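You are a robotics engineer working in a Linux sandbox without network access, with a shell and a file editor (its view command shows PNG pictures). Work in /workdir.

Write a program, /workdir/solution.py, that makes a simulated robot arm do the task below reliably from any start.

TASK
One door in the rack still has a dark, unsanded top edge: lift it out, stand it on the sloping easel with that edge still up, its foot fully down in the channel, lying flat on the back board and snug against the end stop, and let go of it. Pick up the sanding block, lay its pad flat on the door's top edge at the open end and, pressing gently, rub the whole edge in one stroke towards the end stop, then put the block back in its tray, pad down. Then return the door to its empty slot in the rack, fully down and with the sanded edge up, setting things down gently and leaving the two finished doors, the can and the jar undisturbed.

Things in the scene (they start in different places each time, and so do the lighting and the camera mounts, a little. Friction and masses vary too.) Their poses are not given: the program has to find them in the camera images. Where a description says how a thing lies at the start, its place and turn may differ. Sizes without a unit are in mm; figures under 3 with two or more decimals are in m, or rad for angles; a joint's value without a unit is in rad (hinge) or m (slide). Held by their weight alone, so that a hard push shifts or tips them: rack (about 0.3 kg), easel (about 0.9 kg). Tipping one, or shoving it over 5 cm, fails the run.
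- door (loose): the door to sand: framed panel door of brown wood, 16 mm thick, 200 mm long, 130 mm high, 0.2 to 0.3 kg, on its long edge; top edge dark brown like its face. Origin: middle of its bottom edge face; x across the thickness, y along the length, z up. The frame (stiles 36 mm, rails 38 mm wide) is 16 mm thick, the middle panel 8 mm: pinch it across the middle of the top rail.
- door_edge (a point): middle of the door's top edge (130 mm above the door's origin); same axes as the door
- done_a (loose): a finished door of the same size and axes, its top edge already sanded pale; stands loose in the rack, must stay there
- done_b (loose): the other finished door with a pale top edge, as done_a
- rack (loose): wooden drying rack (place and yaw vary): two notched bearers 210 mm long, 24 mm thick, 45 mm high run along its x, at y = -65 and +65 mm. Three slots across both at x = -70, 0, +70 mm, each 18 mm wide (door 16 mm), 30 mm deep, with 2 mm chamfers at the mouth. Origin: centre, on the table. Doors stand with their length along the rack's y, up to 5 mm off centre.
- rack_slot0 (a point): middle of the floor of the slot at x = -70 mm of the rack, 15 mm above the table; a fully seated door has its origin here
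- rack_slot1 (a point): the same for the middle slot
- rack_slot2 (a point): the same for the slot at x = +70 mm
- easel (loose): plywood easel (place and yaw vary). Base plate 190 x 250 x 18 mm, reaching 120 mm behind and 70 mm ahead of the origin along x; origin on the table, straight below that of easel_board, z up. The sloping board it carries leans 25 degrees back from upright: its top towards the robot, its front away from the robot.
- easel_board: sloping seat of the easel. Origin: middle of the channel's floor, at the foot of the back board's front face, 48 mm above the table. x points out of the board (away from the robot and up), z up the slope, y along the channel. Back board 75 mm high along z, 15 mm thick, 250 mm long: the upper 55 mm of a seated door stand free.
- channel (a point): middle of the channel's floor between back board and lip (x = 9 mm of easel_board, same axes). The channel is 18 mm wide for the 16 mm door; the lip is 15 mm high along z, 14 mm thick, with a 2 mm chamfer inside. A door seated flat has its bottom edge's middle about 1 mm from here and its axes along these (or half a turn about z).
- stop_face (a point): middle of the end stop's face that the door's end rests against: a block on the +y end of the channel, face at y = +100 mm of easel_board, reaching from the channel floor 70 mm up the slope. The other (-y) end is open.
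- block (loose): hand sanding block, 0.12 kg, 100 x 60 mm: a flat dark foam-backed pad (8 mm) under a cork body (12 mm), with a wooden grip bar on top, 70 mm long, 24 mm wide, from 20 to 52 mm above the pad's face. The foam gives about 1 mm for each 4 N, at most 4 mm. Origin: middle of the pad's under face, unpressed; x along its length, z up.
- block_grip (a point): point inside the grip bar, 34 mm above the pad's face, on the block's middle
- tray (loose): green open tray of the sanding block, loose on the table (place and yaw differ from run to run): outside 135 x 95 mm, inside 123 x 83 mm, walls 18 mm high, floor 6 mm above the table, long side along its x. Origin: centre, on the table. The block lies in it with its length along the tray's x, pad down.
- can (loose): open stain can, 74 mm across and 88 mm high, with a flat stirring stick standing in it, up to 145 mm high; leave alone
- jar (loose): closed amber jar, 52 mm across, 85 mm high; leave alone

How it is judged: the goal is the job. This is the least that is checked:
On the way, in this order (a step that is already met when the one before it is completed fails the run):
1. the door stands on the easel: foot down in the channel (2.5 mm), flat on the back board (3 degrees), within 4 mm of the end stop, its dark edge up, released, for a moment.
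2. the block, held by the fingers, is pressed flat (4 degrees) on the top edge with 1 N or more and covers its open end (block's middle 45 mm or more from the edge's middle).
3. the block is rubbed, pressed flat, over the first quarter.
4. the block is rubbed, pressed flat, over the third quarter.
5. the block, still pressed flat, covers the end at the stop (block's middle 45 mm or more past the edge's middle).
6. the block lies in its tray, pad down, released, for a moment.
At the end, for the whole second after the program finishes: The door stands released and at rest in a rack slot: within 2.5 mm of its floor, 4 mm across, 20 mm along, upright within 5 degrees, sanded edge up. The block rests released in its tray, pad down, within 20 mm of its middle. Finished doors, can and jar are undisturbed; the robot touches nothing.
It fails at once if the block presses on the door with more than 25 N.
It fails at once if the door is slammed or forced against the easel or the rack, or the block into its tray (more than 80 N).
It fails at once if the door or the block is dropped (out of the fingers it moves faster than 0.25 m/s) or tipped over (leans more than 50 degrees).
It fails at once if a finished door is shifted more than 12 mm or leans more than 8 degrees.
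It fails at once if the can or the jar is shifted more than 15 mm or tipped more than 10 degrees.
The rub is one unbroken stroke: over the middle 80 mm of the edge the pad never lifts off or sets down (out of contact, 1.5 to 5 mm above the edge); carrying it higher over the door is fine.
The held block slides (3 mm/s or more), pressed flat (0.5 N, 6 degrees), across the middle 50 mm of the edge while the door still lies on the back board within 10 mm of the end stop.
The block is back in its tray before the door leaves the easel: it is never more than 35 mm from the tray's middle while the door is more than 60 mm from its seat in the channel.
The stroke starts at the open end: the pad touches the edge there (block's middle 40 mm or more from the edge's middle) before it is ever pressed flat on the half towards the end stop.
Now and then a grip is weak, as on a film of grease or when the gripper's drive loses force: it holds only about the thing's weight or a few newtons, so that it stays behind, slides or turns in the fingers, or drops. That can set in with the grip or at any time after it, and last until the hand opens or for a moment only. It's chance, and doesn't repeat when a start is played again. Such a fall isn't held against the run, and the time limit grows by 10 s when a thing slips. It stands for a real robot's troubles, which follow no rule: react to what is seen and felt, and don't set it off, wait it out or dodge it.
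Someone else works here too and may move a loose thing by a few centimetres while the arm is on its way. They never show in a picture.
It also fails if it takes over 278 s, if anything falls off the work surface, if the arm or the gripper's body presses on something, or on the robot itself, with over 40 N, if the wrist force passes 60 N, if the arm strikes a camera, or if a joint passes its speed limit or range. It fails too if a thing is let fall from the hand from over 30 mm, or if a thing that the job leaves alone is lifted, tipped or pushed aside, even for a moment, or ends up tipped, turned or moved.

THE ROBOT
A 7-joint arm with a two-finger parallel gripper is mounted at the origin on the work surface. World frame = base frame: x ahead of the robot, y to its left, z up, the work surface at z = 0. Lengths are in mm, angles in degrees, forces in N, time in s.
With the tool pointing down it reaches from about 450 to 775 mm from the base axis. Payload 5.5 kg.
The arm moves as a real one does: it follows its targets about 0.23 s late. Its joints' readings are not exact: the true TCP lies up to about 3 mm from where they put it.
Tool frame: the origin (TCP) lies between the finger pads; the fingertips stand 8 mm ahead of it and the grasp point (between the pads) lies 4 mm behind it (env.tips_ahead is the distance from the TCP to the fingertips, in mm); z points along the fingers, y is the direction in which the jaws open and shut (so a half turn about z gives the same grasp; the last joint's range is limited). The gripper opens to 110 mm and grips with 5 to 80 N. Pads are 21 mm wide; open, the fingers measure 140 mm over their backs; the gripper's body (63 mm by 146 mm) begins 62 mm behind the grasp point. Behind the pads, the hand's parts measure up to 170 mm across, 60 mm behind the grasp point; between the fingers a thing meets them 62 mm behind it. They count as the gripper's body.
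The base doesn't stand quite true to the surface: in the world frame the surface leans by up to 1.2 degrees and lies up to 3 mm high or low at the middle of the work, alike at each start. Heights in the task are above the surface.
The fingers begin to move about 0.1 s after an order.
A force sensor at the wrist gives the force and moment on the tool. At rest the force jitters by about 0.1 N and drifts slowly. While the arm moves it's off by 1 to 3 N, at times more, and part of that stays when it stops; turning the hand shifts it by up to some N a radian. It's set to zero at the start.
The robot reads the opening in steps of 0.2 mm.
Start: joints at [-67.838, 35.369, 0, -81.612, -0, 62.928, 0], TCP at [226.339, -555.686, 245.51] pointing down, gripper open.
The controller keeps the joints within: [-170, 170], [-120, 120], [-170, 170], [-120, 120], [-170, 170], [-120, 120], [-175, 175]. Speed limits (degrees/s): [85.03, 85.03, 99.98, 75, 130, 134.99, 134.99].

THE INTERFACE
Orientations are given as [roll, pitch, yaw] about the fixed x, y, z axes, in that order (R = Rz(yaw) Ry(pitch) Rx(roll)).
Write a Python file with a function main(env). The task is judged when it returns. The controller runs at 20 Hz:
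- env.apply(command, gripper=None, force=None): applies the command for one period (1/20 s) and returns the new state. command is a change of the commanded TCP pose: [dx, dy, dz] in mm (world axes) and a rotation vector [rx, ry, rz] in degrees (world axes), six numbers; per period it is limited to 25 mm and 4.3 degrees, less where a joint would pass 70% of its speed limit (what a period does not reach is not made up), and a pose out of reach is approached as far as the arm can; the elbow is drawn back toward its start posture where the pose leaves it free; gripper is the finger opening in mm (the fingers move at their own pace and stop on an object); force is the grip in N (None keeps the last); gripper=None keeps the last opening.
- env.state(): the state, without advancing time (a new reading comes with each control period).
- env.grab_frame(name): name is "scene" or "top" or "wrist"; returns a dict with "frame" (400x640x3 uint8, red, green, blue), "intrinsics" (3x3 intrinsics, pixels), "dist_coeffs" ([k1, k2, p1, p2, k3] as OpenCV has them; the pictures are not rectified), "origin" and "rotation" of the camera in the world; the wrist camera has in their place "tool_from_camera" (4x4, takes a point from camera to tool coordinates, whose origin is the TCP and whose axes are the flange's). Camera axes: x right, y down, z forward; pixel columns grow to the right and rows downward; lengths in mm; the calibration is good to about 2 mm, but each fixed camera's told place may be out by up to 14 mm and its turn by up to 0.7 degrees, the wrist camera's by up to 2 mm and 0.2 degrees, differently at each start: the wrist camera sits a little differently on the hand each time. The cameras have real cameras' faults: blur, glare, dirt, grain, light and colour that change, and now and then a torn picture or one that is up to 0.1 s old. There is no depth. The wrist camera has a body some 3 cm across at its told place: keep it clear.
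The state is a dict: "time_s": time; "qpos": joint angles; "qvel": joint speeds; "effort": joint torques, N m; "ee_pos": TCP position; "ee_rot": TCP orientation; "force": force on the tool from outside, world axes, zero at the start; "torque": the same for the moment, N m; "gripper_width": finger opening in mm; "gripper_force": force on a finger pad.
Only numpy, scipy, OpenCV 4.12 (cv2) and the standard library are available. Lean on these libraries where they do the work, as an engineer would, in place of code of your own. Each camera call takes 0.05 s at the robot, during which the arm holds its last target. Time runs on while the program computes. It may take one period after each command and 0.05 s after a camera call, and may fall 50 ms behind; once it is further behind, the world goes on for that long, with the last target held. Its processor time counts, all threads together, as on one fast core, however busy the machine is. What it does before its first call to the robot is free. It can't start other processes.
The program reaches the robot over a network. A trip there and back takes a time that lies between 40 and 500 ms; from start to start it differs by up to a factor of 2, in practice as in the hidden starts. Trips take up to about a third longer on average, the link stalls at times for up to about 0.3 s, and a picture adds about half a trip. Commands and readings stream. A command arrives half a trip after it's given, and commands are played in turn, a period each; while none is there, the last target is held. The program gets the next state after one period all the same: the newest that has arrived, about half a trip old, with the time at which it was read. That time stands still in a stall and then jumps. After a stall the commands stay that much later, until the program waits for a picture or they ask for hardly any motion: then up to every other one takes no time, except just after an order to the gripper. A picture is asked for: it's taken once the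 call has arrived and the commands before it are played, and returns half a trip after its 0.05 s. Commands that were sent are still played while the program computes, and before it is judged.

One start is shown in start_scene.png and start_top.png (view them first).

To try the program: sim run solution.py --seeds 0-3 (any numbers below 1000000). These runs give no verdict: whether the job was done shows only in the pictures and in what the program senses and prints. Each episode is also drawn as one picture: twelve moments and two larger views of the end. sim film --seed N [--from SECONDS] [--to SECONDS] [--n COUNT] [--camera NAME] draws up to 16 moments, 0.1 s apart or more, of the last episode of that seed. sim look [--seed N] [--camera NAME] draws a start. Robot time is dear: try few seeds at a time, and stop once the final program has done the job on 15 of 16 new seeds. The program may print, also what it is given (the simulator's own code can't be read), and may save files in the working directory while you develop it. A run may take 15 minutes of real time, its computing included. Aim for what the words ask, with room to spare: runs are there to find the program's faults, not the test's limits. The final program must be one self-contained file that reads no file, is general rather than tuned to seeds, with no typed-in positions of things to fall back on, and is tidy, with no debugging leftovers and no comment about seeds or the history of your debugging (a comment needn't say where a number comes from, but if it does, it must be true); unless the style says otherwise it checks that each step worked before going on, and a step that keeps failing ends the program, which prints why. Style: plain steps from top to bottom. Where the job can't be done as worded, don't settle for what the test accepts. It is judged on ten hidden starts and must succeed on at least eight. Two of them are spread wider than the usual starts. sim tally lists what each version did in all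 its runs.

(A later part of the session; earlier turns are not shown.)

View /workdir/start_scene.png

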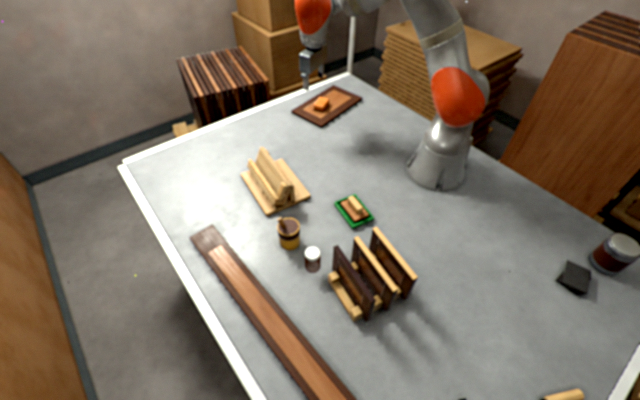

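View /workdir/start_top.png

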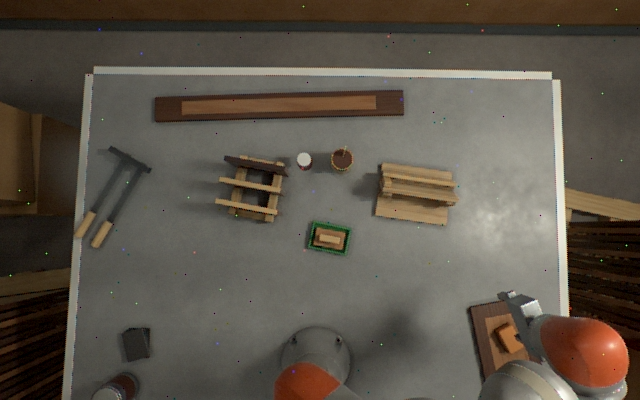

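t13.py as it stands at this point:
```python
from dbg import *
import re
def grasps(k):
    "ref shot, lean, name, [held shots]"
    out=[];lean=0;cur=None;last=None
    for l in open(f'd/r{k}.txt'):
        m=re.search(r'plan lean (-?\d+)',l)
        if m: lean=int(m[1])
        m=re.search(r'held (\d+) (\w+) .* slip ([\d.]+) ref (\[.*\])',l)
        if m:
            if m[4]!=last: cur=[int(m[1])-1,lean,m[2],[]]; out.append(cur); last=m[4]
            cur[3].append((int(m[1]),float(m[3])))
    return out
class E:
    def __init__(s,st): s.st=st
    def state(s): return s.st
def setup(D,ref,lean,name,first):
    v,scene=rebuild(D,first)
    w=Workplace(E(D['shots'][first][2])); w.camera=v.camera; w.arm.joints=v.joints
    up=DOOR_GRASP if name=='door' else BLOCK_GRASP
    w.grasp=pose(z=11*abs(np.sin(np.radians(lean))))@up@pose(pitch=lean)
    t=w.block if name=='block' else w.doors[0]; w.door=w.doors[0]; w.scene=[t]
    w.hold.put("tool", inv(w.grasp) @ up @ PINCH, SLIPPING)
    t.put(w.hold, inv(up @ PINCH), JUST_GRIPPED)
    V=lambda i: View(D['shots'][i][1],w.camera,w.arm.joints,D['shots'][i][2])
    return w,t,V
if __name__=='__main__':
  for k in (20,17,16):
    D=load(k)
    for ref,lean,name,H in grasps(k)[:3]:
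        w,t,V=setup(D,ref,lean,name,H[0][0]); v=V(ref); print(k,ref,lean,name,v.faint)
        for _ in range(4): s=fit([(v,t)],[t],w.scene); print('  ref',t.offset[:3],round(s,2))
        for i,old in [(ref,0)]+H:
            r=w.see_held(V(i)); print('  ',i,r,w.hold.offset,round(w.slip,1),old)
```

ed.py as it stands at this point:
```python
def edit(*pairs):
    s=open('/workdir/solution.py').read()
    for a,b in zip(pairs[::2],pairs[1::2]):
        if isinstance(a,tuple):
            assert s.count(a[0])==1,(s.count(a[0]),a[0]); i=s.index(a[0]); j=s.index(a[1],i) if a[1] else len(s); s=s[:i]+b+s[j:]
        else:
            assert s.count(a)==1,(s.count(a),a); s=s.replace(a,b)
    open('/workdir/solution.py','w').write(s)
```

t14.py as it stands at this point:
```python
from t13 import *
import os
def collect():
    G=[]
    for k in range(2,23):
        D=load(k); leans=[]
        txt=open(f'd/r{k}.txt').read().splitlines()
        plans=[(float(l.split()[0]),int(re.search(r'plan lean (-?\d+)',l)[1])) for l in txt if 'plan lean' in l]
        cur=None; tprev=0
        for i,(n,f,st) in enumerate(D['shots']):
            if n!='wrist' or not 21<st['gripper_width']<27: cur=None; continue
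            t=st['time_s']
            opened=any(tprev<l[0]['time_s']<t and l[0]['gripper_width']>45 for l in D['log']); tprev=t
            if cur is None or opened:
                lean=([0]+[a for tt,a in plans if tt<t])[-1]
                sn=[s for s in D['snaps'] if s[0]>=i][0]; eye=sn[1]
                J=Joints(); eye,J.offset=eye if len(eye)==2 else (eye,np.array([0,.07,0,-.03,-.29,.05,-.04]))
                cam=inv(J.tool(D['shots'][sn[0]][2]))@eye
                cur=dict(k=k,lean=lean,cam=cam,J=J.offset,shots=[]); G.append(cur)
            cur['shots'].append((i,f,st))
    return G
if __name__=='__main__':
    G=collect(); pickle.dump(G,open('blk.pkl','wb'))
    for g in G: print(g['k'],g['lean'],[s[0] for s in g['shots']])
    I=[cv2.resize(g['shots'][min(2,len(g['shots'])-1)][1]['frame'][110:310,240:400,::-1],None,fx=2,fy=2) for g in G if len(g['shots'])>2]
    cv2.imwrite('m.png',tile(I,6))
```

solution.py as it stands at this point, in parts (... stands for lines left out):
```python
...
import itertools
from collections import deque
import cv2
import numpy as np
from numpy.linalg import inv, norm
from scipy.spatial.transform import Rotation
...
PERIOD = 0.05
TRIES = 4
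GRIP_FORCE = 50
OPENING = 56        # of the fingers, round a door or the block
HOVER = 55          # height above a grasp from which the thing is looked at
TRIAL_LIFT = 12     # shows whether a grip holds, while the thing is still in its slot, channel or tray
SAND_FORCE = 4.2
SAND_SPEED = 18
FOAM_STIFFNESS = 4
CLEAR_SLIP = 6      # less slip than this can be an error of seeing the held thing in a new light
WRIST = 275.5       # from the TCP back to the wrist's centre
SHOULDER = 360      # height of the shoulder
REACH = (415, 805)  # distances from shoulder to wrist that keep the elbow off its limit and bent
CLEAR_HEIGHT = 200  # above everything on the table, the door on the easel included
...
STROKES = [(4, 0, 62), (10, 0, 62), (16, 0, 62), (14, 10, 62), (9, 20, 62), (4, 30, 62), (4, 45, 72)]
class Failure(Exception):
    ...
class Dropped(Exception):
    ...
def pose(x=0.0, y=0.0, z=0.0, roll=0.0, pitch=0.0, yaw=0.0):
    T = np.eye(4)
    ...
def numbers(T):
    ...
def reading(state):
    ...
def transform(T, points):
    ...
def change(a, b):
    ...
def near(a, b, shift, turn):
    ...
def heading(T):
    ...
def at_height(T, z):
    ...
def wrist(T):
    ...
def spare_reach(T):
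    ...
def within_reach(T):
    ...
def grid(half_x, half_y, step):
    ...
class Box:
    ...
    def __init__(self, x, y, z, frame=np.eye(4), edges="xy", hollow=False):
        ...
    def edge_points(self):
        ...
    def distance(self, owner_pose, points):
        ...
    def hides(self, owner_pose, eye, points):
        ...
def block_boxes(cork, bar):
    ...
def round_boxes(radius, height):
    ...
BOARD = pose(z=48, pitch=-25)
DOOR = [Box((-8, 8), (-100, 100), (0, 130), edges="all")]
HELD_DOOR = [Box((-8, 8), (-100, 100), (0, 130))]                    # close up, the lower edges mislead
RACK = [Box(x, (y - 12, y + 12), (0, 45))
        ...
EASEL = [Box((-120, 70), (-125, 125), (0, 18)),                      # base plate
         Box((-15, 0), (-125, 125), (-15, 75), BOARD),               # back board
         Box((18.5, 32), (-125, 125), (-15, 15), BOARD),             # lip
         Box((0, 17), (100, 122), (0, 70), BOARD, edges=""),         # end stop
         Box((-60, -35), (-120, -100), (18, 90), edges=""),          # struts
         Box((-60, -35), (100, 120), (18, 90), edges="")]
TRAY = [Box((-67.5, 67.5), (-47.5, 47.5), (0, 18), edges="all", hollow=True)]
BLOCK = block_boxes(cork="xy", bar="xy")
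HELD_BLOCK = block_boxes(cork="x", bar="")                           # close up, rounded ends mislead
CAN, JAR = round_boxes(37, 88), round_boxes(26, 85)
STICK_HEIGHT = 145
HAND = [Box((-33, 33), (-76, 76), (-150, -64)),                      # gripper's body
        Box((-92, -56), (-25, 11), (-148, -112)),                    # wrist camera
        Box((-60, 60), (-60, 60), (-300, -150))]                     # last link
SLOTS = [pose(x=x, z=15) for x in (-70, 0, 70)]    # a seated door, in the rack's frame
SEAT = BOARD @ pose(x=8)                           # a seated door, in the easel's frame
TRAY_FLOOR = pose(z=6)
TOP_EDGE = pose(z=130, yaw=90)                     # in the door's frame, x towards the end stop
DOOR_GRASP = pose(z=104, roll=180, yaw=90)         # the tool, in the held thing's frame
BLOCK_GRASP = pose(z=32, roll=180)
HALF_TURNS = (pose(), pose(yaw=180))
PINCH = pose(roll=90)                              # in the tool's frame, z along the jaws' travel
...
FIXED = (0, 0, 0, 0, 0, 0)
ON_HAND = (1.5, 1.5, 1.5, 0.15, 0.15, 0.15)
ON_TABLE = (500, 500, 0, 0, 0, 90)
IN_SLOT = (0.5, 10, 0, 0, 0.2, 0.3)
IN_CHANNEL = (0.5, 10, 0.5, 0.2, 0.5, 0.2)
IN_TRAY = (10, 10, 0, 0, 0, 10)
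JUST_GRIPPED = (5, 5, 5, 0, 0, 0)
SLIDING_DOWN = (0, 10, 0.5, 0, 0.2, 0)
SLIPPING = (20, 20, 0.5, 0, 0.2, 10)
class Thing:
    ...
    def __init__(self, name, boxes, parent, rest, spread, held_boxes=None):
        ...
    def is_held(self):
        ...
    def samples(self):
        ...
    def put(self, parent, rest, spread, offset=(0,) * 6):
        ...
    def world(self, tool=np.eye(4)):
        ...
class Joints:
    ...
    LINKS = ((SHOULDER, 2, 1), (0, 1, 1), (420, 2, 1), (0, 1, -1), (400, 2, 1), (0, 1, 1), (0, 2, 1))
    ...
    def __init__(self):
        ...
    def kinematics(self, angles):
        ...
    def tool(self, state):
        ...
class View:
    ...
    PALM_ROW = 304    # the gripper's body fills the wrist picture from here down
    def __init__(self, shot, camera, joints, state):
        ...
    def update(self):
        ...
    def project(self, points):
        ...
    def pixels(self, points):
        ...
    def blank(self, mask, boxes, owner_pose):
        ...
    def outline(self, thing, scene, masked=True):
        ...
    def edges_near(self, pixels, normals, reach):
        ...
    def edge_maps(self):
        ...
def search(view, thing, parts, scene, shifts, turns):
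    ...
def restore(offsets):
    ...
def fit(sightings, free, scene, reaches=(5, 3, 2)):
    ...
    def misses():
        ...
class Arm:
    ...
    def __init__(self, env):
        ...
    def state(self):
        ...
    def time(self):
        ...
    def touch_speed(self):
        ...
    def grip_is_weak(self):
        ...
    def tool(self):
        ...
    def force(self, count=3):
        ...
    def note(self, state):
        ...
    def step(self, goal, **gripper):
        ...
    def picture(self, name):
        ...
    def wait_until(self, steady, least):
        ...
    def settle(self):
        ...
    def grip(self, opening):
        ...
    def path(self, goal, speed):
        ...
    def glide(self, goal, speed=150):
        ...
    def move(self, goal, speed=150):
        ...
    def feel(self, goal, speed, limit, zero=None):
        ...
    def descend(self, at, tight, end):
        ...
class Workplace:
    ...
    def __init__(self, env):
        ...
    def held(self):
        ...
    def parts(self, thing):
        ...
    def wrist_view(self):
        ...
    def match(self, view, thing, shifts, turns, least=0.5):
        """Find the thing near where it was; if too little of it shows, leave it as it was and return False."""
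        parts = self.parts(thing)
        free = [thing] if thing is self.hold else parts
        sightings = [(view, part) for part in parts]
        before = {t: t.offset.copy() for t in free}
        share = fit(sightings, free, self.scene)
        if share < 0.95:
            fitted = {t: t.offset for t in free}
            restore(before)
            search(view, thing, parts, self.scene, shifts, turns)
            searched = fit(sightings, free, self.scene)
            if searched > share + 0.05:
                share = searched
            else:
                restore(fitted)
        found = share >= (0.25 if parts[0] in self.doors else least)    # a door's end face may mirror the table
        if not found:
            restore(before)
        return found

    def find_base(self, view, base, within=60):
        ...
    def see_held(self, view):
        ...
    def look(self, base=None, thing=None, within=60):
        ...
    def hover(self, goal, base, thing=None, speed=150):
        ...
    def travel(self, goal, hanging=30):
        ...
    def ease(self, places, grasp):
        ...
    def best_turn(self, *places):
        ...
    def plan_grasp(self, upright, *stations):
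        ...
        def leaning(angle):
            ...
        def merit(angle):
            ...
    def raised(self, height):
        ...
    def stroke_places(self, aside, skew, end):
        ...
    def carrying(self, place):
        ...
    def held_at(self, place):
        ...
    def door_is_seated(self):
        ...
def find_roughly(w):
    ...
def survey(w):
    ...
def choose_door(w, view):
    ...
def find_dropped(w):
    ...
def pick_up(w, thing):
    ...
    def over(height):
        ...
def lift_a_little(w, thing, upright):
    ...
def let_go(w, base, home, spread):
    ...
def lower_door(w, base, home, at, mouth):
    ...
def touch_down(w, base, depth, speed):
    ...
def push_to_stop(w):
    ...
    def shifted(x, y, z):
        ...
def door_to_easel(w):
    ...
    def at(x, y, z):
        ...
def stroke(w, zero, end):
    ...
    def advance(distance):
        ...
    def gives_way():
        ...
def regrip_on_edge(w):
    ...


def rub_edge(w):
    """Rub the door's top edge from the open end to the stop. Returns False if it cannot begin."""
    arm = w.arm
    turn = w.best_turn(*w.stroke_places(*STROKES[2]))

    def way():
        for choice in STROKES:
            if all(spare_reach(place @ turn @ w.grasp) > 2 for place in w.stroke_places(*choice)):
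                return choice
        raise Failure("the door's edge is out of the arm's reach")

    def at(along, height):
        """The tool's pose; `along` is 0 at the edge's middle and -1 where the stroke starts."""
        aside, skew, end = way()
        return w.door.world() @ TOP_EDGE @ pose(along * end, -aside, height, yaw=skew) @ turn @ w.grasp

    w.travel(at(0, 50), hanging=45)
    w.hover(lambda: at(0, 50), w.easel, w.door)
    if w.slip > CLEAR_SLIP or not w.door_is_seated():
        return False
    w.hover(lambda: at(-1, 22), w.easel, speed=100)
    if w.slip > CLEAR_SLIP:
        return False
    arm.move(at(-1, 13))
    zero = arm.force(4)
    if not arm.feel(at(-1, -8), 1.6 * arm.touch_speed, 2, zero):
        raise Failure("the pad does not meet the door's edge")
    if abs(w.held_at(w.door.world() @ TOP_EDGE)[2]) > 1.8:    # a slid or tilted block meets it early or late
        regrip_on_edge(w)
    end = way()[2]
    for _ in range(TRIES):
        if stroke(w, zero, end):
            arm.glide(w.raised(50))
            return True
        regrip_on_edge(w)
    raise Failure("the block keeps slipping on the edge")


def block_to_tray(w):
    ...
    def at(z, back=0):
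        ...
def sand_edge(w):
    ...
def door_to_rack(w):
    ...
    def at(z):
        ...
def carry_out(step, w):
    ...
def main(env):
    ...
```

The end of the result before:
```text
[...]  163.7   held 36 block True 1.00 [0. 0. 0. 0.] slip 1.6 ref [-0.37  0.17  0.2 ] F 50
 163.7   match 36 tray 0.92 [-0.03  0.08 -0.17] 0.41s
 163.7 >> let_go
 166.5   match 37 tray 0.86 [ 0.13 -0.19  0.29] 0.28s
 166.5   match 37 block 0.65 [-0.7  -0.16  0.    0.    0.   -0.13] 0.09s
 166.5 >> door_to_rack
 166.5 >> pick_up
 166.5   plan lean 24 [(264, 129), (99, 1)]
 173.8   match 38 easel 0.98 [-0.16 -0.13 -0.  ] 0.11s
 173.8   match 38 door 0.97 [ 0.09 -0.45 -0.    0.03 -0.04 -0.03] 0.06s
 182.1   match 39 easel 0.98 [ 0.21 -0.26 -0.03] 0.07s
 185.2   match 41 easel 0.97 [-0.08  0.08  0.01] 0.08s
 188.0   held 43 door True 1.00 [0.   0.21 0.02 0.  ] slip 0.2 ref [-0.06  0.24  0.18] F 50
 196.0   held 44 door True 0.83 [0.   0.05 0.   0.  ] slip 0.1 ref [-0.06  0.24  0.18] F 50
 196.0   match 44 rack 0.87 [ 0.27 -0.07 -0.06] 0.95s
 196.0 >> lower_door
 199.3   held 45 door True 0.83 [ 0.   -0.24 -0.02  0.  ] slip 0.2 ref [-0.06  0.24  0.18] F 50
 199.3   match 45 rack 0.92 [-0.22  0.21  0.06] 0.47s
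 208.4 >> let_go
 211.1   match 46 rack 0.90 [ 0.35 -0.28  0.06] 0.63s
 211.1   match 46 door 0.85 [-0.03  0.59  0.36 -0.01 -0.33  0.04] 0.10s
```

```bash
cd /workdir && python - <<'E'
from t13 import *
D=load(31); w,t,V=setup(D,23,24,'block',24); fit([(V(23),t)],[t],w.scene); v=V(24)
print(fit([(v,t)],[w.hold],w.scene),w.hold.offset)
E
python - <<'E'
from ed import edit
edit('''            if searched > share + 0.05:
''','''            if searched > share + (0.25 if thing is self.hold else 0.05):    # a held thing shows few edges
''',
'''    def way():
        for choice in STROKES:
            if all(spare_reach(place @ turn @ w.grasp) > 2 for place in w.stroke_places(*choice)):
                return choice
        raise Failure("the door's edge is out of the arm's reach")
''','''    def plainest_stroke():
        for way in STROKES:
            if all(spare_reach(place @ turn @ w.grasp) > 2 for place in w.stroke_places(*way)):
                return way
        raise Failure("the door's edge is out of the arm's reach")
''',
'''        aside, skew, end = way()
''','',
'''    w.travel(at(0, 50), hanging=45)
''','''    aside, skew, end = plainest_stroke()
    w.travel(at(0, 50), hanging=45)
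''',
'''    w.hover(lambda: at(-1, 22)''','''    aside, skew, end = plainest_stroke()    # the easel may have been moved
    w.hover(lambda: at(-1, 22)''',
'''    end = way()[2]
''','')
E
grep -n -A40 "^def rub_edge" solution.py; awk 'length>120{print FNR": "length}' solution.py; sed -i 's/^G=pickle.load.*/G=pickle.load(open("blk.pkl","rb"))/' t15.py; sed -i 's/range(2,23)/range(2,32)/' t14.py; python t14.py >/dev/null; OMP_NUM_THREADS=1 python t15.py y,x,; OMP_NUM_THREADS=1 OPENBLAS_NUM_THREADS=1 python t19.py top,0.8
```

```text
0.9166666666666666 [ 0.65 -0.17  0.09  0.   -0.    0.03]
1009:def rub_edge(w):
1010-    """Rub the door's top edge from the open end to the stop. Returns False if it cannot begin."""
1011-    arm = w.arm
1012-    turn = w.best_turn(*w.stroke_places(*STROKES[2]))
1013-
1014-    def plainest_stroke():
1015-        for way in STROKES:
1016-            if all(spare_reach(place @ turn @ w.grasp) > 2 for place in w.stroke_places(*way)):
1017-                return way
1018-        raise Failure("the door's edge is out of the arm's reach")
1019-
1020-    def at(along, height):
1021-        """The tool's pose; `along` is 0 at the edge's middle and -1 where the stroke starts."""
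1022-        return w.door.world() @ TOP_EDGE @ pose(along * end, -aside, height, yaw=skew) @ turn @ w.grasp
1023-
1024-    aside, skew, end = plainest_stroke()
1025-    w.travel(at(0, 50), hanging=45)
1026-    w.hover(lambda: at(0, 50), w.easel, w.door)
1027-    if w.slip > CLEAR_SLIP or not w.door_is_seated():
1028-        return False
1029-    aside, skew, end = plainest_stroke()    # the easel may have been moved
1030-    w.hover(lambda: at(-1, 22), w.easel, speed=100)
1031-    if w.slip > CLEAR_SLIP:
1032-        return False
1033-    arm.move(at(-1, 13))
1034-    zero = arm.force(4)
1035-    if not arm.feel(at(-1, -8), 1.6 * arm.touch_speed, 2, zero):
1036-        raise Failure("the pad does not meet the door's edge")
1037-    if abs(w.held_at(w.door.world() @ TOP_EDGE)[2]) > 1.8:    # a slid or tilted block meets it early or late
1038-        regrip_on_edge(w)
1039-    for _ in range(TRIES):
1040-        if stroke(w, zero, end):
1041-            arm.glide(w.raised(50))
1042-            return True
1043-        regrip_on_edge(w)
1044-    raise Failure("the block keeps slipping on the edge")
1045-
1046-
1047-def block_to_tray(w):
1048-    """Set the block down in the middle of its tray."""
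1049-    arm = w.arm
y,x, 244 unseen 0 p50 [0.3  0.35 0.33] p90 [1.48 2.41 1.04] >3 10 >5 5 >8 0 share p5,p20 [0.92 1.  ]
top,0.8 still 161 unseen 0 p50 [0.   0.21 0.  ] p90 [0.   0.65 0.  ] >2,3,5,8 [2, 2, 1, 1] s0 [0.   0.75 0.93 1.   1.  ]
[[ 6.   27.    4.11  9.83 -0.43  0.  ]
 [ 7.   11.    0.    3.54  0.    1.  ]]
top,0.8 down12 161 unseen 4 p50 [0.26 0.98 0.45] p90 [1.17 5.52 1.21] >2,3,5,8 [45, 30, 18, 12] s0 [0. 0. 0. 1. 1.]
top,0.8 mixed 161 unseen 2 p50 [0.24 0.84 0.53] p90 [1.21 4.47 1.75] >2,3,5,8 [44, 30, 18, 14] s0 [0.  0.  0.  0.6 1. ]
```

```bash
cd /workdir && cp solution.py v6.py; sim run solution.py --seeds 60-63 2>&1 | grep -v drawn
```

```text
seed 60: ran (165.08 s, 5.02 s of it while the program computed)
  peaks (forces smoothed over 0.04 s; joint_speed as a share of its limit): {'wrist_N': 9.43, 'joint_speed': 0.52}
  printed:
    The door stands on the easel, 0.7 mm from its seat at the stop.
    Rubbed the edge from -62 to 61 mm with 3.9 to 4.7 N.
    The block lies in its tray, 0.4 mm from the middle.
    The grip on the door did not hold; gripping it again.
    Done: the door stands in its slot, 0.3 mm from the middle of the floor.
seed 61: ran (166.08 s, 5.33 s of it while the program computed)
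  peaks (forces smoothed over 0.04 s; joint_speed as a share of its limit): {'wrist_N': 9.16, 'joint_speed': 0.52}; upsets: ['easel was moved 24 mm at 5.2 s']
  printed:
    The door stands on the easel, 0.7 mm from its seat at the stop.
    The grip on the block did not hold; gripping it again.
    Rubbed the edge from -62 to 60 mm with 3.6 to 4.6 N.
    The block lies in its tray, 0.3 mm from the middle.
    Done: the door stands in its slot, 0.1 mm from the middle of the floor.
seed 62: ran (188.61 s, 4.51 s of it while the program computed)
  peaks (forces smoothed over 0.04 s; joint_speed as a share of its limit): {'wrist_N': 10.61, 'joint_speed': 0.53}; upsets: ['easel was moved 25 mm at 6.7 s']
  printed:
    The door stands on the easel, 0.6 mm from its seat at the stop.
    Rubbed the edge from -62 to 61 mm with 3.7 to 4.9 N.
    The block lies in its tray, 0.4 mm from the middle.
    Done: the door stands in its slot, 0.1 mm from the middle of the floor.
seed 63: ran (173.82 s, 6.87 s of it while the program computed)
  peaks (forces smoothed over 0.04 s; joint_speed as a share of its limit): {'wrist_N': 17.12, 'joint_speed': 0.56}; upsets: ['easel was moved 30 mm at 6.9 s']
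  printed:
    The door stands on the easel, 0.2 mm from its seat at the stop.
    Rubbed the edge from -62 to 59 mm with 4.0 to 5.0 N.
    The block lies in its tray, 0.3 mm from the middle.
    Done: the door stands in its slot, 0.2 mm from the middle of the floor.
4 run
```

```bash
cd /workdir && sim run solution.py --seeds 64-67 2>&1 | grep -v drawn
```

```text
seed 64: ran (154.62 s, 4.96 s of it while the program computed)
  peaks (forces smoothed over 0.04 s; joint_speed as a share of its limit): {'wrist_N': 12.29, 'joint_speed': 0.58}; upsets: ['easel was moved 25 mm at 4.3 s']
  printed:
    The door stands on the easel, 1.0 mm from its seat at the stop.
    Rubbed the edge from -62 to 60 mm with 3.8 to 4.8 N.
    The block lies in its tray, 0.3 mm from the middle.
    The grip on the door did not hold; gripping it again.
    Done: the door stands in its slot, 0.2 mm from the middle of the floor.
seed 65: ran (176.43 s, 5.96 s of it while the program computed)
  peaks (forces smoothed over 0.04 s; joint_speed as a share of its limit): {'wrist_N': 16.67, 'joint_speed': 0.52}; upsets: ['easel was moved 23 mm at 44.7 s']
  printed:
    The door stands on the easel, 0.7 mm from its seat at the stop.
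    Rubbed the edge from -62 to 61 mm with 4.0 to 4.8 N.
    The block lies in its tray, 0.1 mm from the middle.
    Done: the door stands in its slot, 0.0 mm from the middle of the floor.
seed 66: ran (160.08 s, 6.77 s of it while the program computed)
  peaks (forces smoothed over 0.04 s; joint_speed as a share of its limit): {'wrist_N': 10.7, 'joint_speed': 0.53}; upsets: ['easel was moved 17 mm at 3.6 s']
  printed:
    The door stands on the easel, 0.4 mm from its seat at the stop.
    Rubbed the edge from -62 to 61 mm with 3.7 to 4.6 N.
    The block lies in its tray, 1.4 mm from the middle.
    Done: the door stands in its slot, 0.6 mm from the middle of the floor.
seed 67: ran (161.57 s, 6.45 s of it while the program computed)
  peaks (forces smoothed over 0.04 s; joint_speed as a share of its limit): {'wrist_N': 8.43, 'joint_speed': 0.52}
  printed:
    The door stands on the easel, 1.0 mm from its seat at the stop.
    Rubbed the edge from -62 to 61 mm with 3.6 to 4.6 N.
    The block lies in its tray, 0.3 mm from the middle.
    Done: the door stands in its slot, 0.2 mm from the middle of the floor.
4 run
```

```bash
cd /workdir && sim run solution.py --seeds 68-71 2>&1 | grep -v drawn
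```

```text
seed 68: ran (167.94 s, 4.71 s of it while the program computed)
  peaks (forces smoothed over 0.04 s; joint_speed as a share of its limit): {'wrist_N': 13.17, 'joint_speed': 0.52}; upsets: ['easel was moved 26 mm at 4.4 s']
  printed:
    The door stands on the easel, 0.3 mm from its seat at the stop.
    Rubbed the edge from -62 to 61 mm with 3.8 to 4.6 N.
    The block lies in its tray, 0.3 mm from the middle.
    Done: the door stands in its slot, 0.4 mm from the middle of the floor.
seed 69: ran (162.56 s, 5.37 s of it while the program computed)
  peaks (forces smoothed over 0.04 s; joint_speed as a share of its limit): {'wrist_N': 14.33, 'joint_speed': 0.55}; upsets: ['easel was moved 24 mm at 3.6 s']
  printed:
    The door stands on the easel, 0.8 mm from its seat at the stop.
    Rubbed the edge from -62 to 59 mm with 3.7 to 4.5 N.
    The block lies in its tray, 0.3 mm from the middle.
    Done: the door stands in its slot, 0.2 mm from the middle of the floor.
seed 70: ran (168.77 s, 5.53 s of it while the program computed)
  peaks (forces smoothed over 0.04 s; joint_speed as a share of its limit): {'wrist_N': 9.94, 'joint_speed': 0.52}; upsets: ['easel was moved 34 mm at 7.7 s']
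  printed:
    The door stands on the easel, 0.7 mm from its seat at the stop.
    Rubbed the edge from -62 to 61 mm with 3.7 to 4.6 N.
    The block lies in its tray, 0.3 mm from the middle.
    Done: the door stands in its slot, 0.2 mm from the middle of the floor.
seed 71: ran (166.34 s, 5.97 s of it while the program computed)
  peaks (forces smoothed over 0.04 s; joint_speed as a share of its limit): {'wrist_N': 8.46, 'joint_speed': 0.54}; upsets: ['easel was moved 26 mm at 3.4 s']
  printed:
    The door stands on the easel, 0.7 mm from its seat at the stop.
    Rubbed the edge from -62 to 61 mm with 3.6 to 4.7 N.
    The block lies in its tray, 0.2 mm from the middle.
    Done: the door stands in its slot, 0.5 mm from the middle of the floor.
4 run
```

```bash
cd /workdir && sim run solution.py --seeds 72-75 2>&1; sim tally | tail -4; cmp solution.py v6.py && echo same; grep -n -i "seed\|debug\|open(" solution.py; python -c "
import cv2,glob,numpy as np,os
I=[]
for s in range(60,76):
    f=max(glob.glob(f'pics/film_*_{s}.png'),key=os.path.getmtime); im=cv2.imread(f)[675:]
    I.append(np.hstack([cv2.resize(im[:340,100:500],(240,204)),cv2.resize(im[110:400,690:1090],(280,204))]))
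cv2.imwrite('m.png',np.vstack([np.hstack(I[i:i+4]) for i in range(0,16,4)]))"
```

View /workdir/m.png

```text
seed 72: ran (162.16 s, 5.37 s of it while the program computed)
  peaks (forces smoothed over 0.04 s; joint_speed as a share of its limit): {'wrist_N': 14.78, 'joint_speed': 0.52}; upsets: ['easel was moved 23 mm at 3.3 s']
  printed:
    The door stands on the easel, 0.5 mm from its seat at the stop.
    Rubbed the edge from -62 to 61 mm with 3.7 to 4.8 N.
    The block lies in its tray, 0.2 mm from the middle.
    Done: the door stands in its slot, 0.1 mm from the middle of the floor.
seed 73: ran (161.68 s, 5.3 s of it while the program computed)
  peaks (forces smoothed over 0.04 s; joint_speed as a share of its limit): {'wrist_N': 18.0, 'joint_speed': 0.52}
  printed:
    The grip on the door did not hold; gripping it again.
    The door stands on the easel, 1.0 mm from its seat at the stop.
    Rubbed the edge from -62 to 61 mm with 3.8 to 4.7 N.
    The block lies in its tray, 0.7 mm from the middle.
    Done: the door stands in its slot, 0.2 mm from the middle of the floor.
seed 74: ran (159.75 s, 6.29 s of it while the program computed)
  peaks (forces smoothed over 0.04 s; joint_speed as a share of its limit): {'wrist_N': 23.71, 'joint_speed': 0.52}
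  printed:
    The door stands on the easel, 0.3 mm from its seat at the stop.
    Rubbed the edge from -62 to 61 mm with 3.7 to 4.8 N.
    The block lies in its tray, 0.3 mm from the middle.
    Done: the door stands in its slot, 0.1 mm from the middle of the floor.
seed 75: ran (156.5 s, 5.53 s of it while the program computed)
  peaks (forces smoothed over 0.04 s; joint_speed as a share of its limit): {'wrist_N': 10.24, 'joint_speed': 0.52}; upsets: ['easel was moved 33 mm at 4.0 s']
  printed:
    The door stands on the easel, 0.7 mm from its seat at the stop.
    Rubbed the edge from -62 to 61 mm with 3.6 to 4.7 N.
    The block lies in its tray, 0.3 mm from the middle.
    Done: the door stands in its slot, 0.3 mm from the middle of the floor.
seed 72 drawn, picture: /workdir/pics/film_70_72.png
seed 73 drawn, picture: /workdir/pics/film_70_73.png
seed 74 drawn, picture: /workdir/pics/film_70_74.png
seed 75 drawn, picture: /workdir/pics/film_70_75.png
4 run
version 18, solution.py: 16 runs, on seeds 40-55; peak wrist force 60 N, highest fall 0 mm
version 19, dev.py: 2 runs, on seeds 54-55; peak wrist force 60 N, highest fall 0 mm
version 20, dev.py: 2 runs, on seeds 54-55; peak wrist force 21 N, highest fall 0 mm
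version 21, solution.py as it stands: 16 runs, on seeds 60-75; peak wrist force 24 N, highest fall 0 mm
same
```

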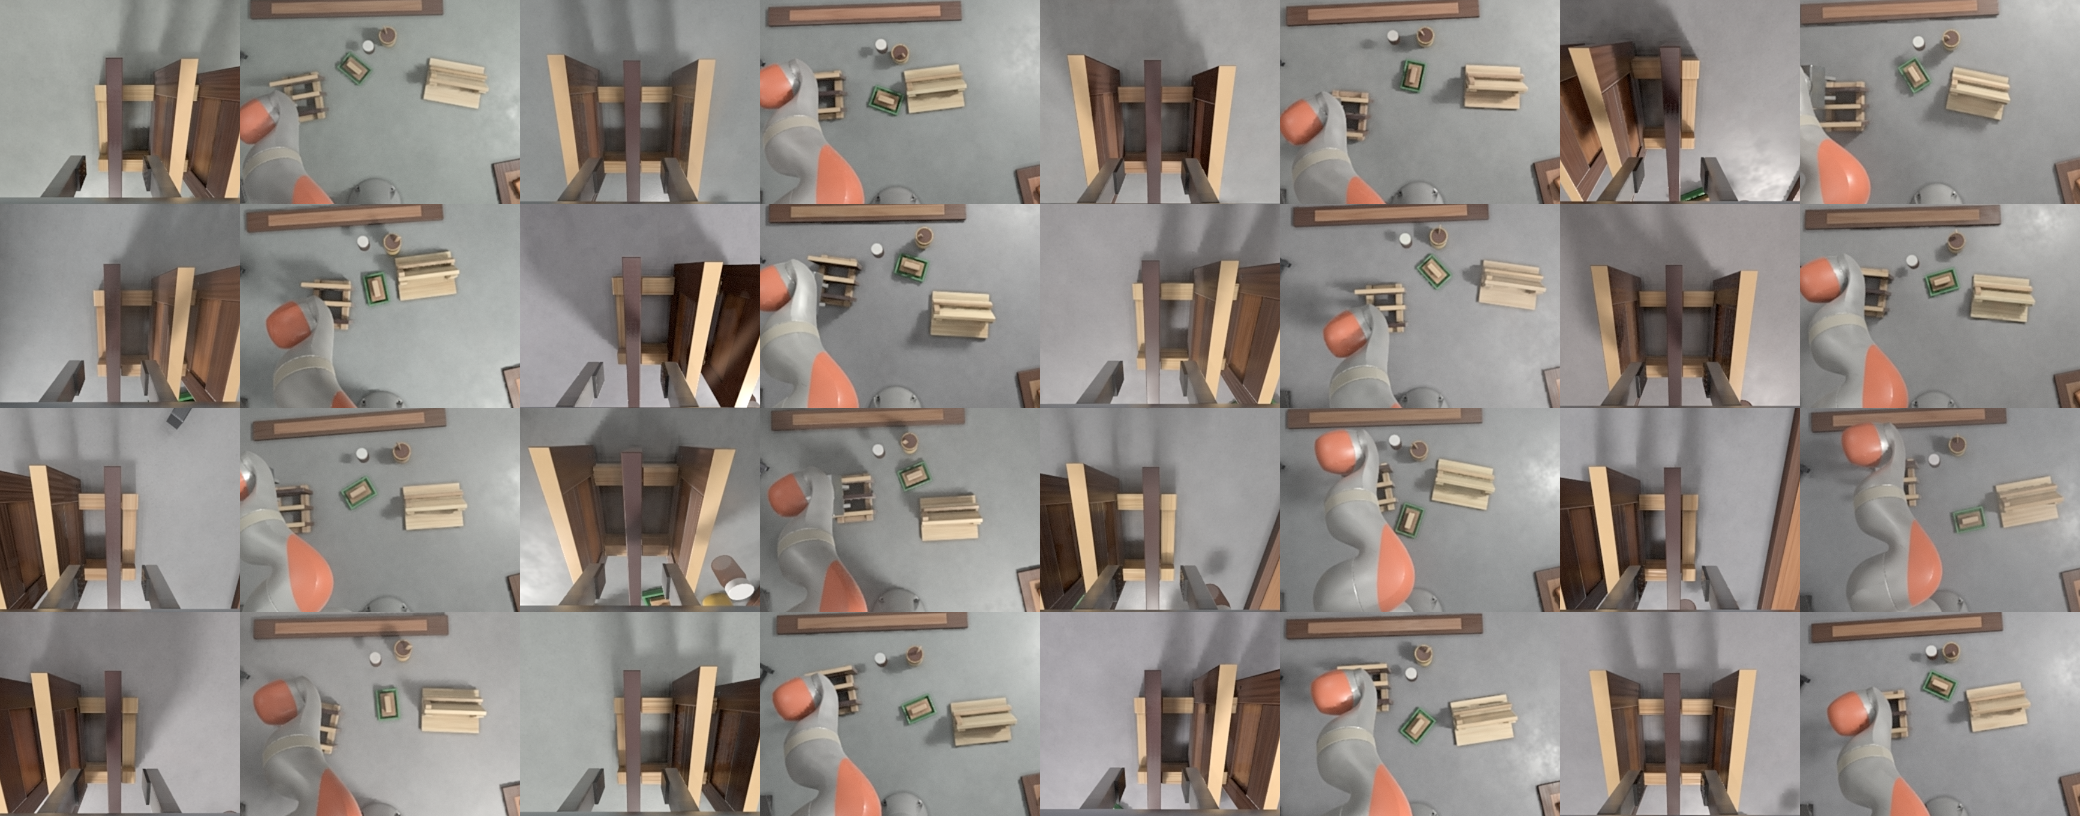

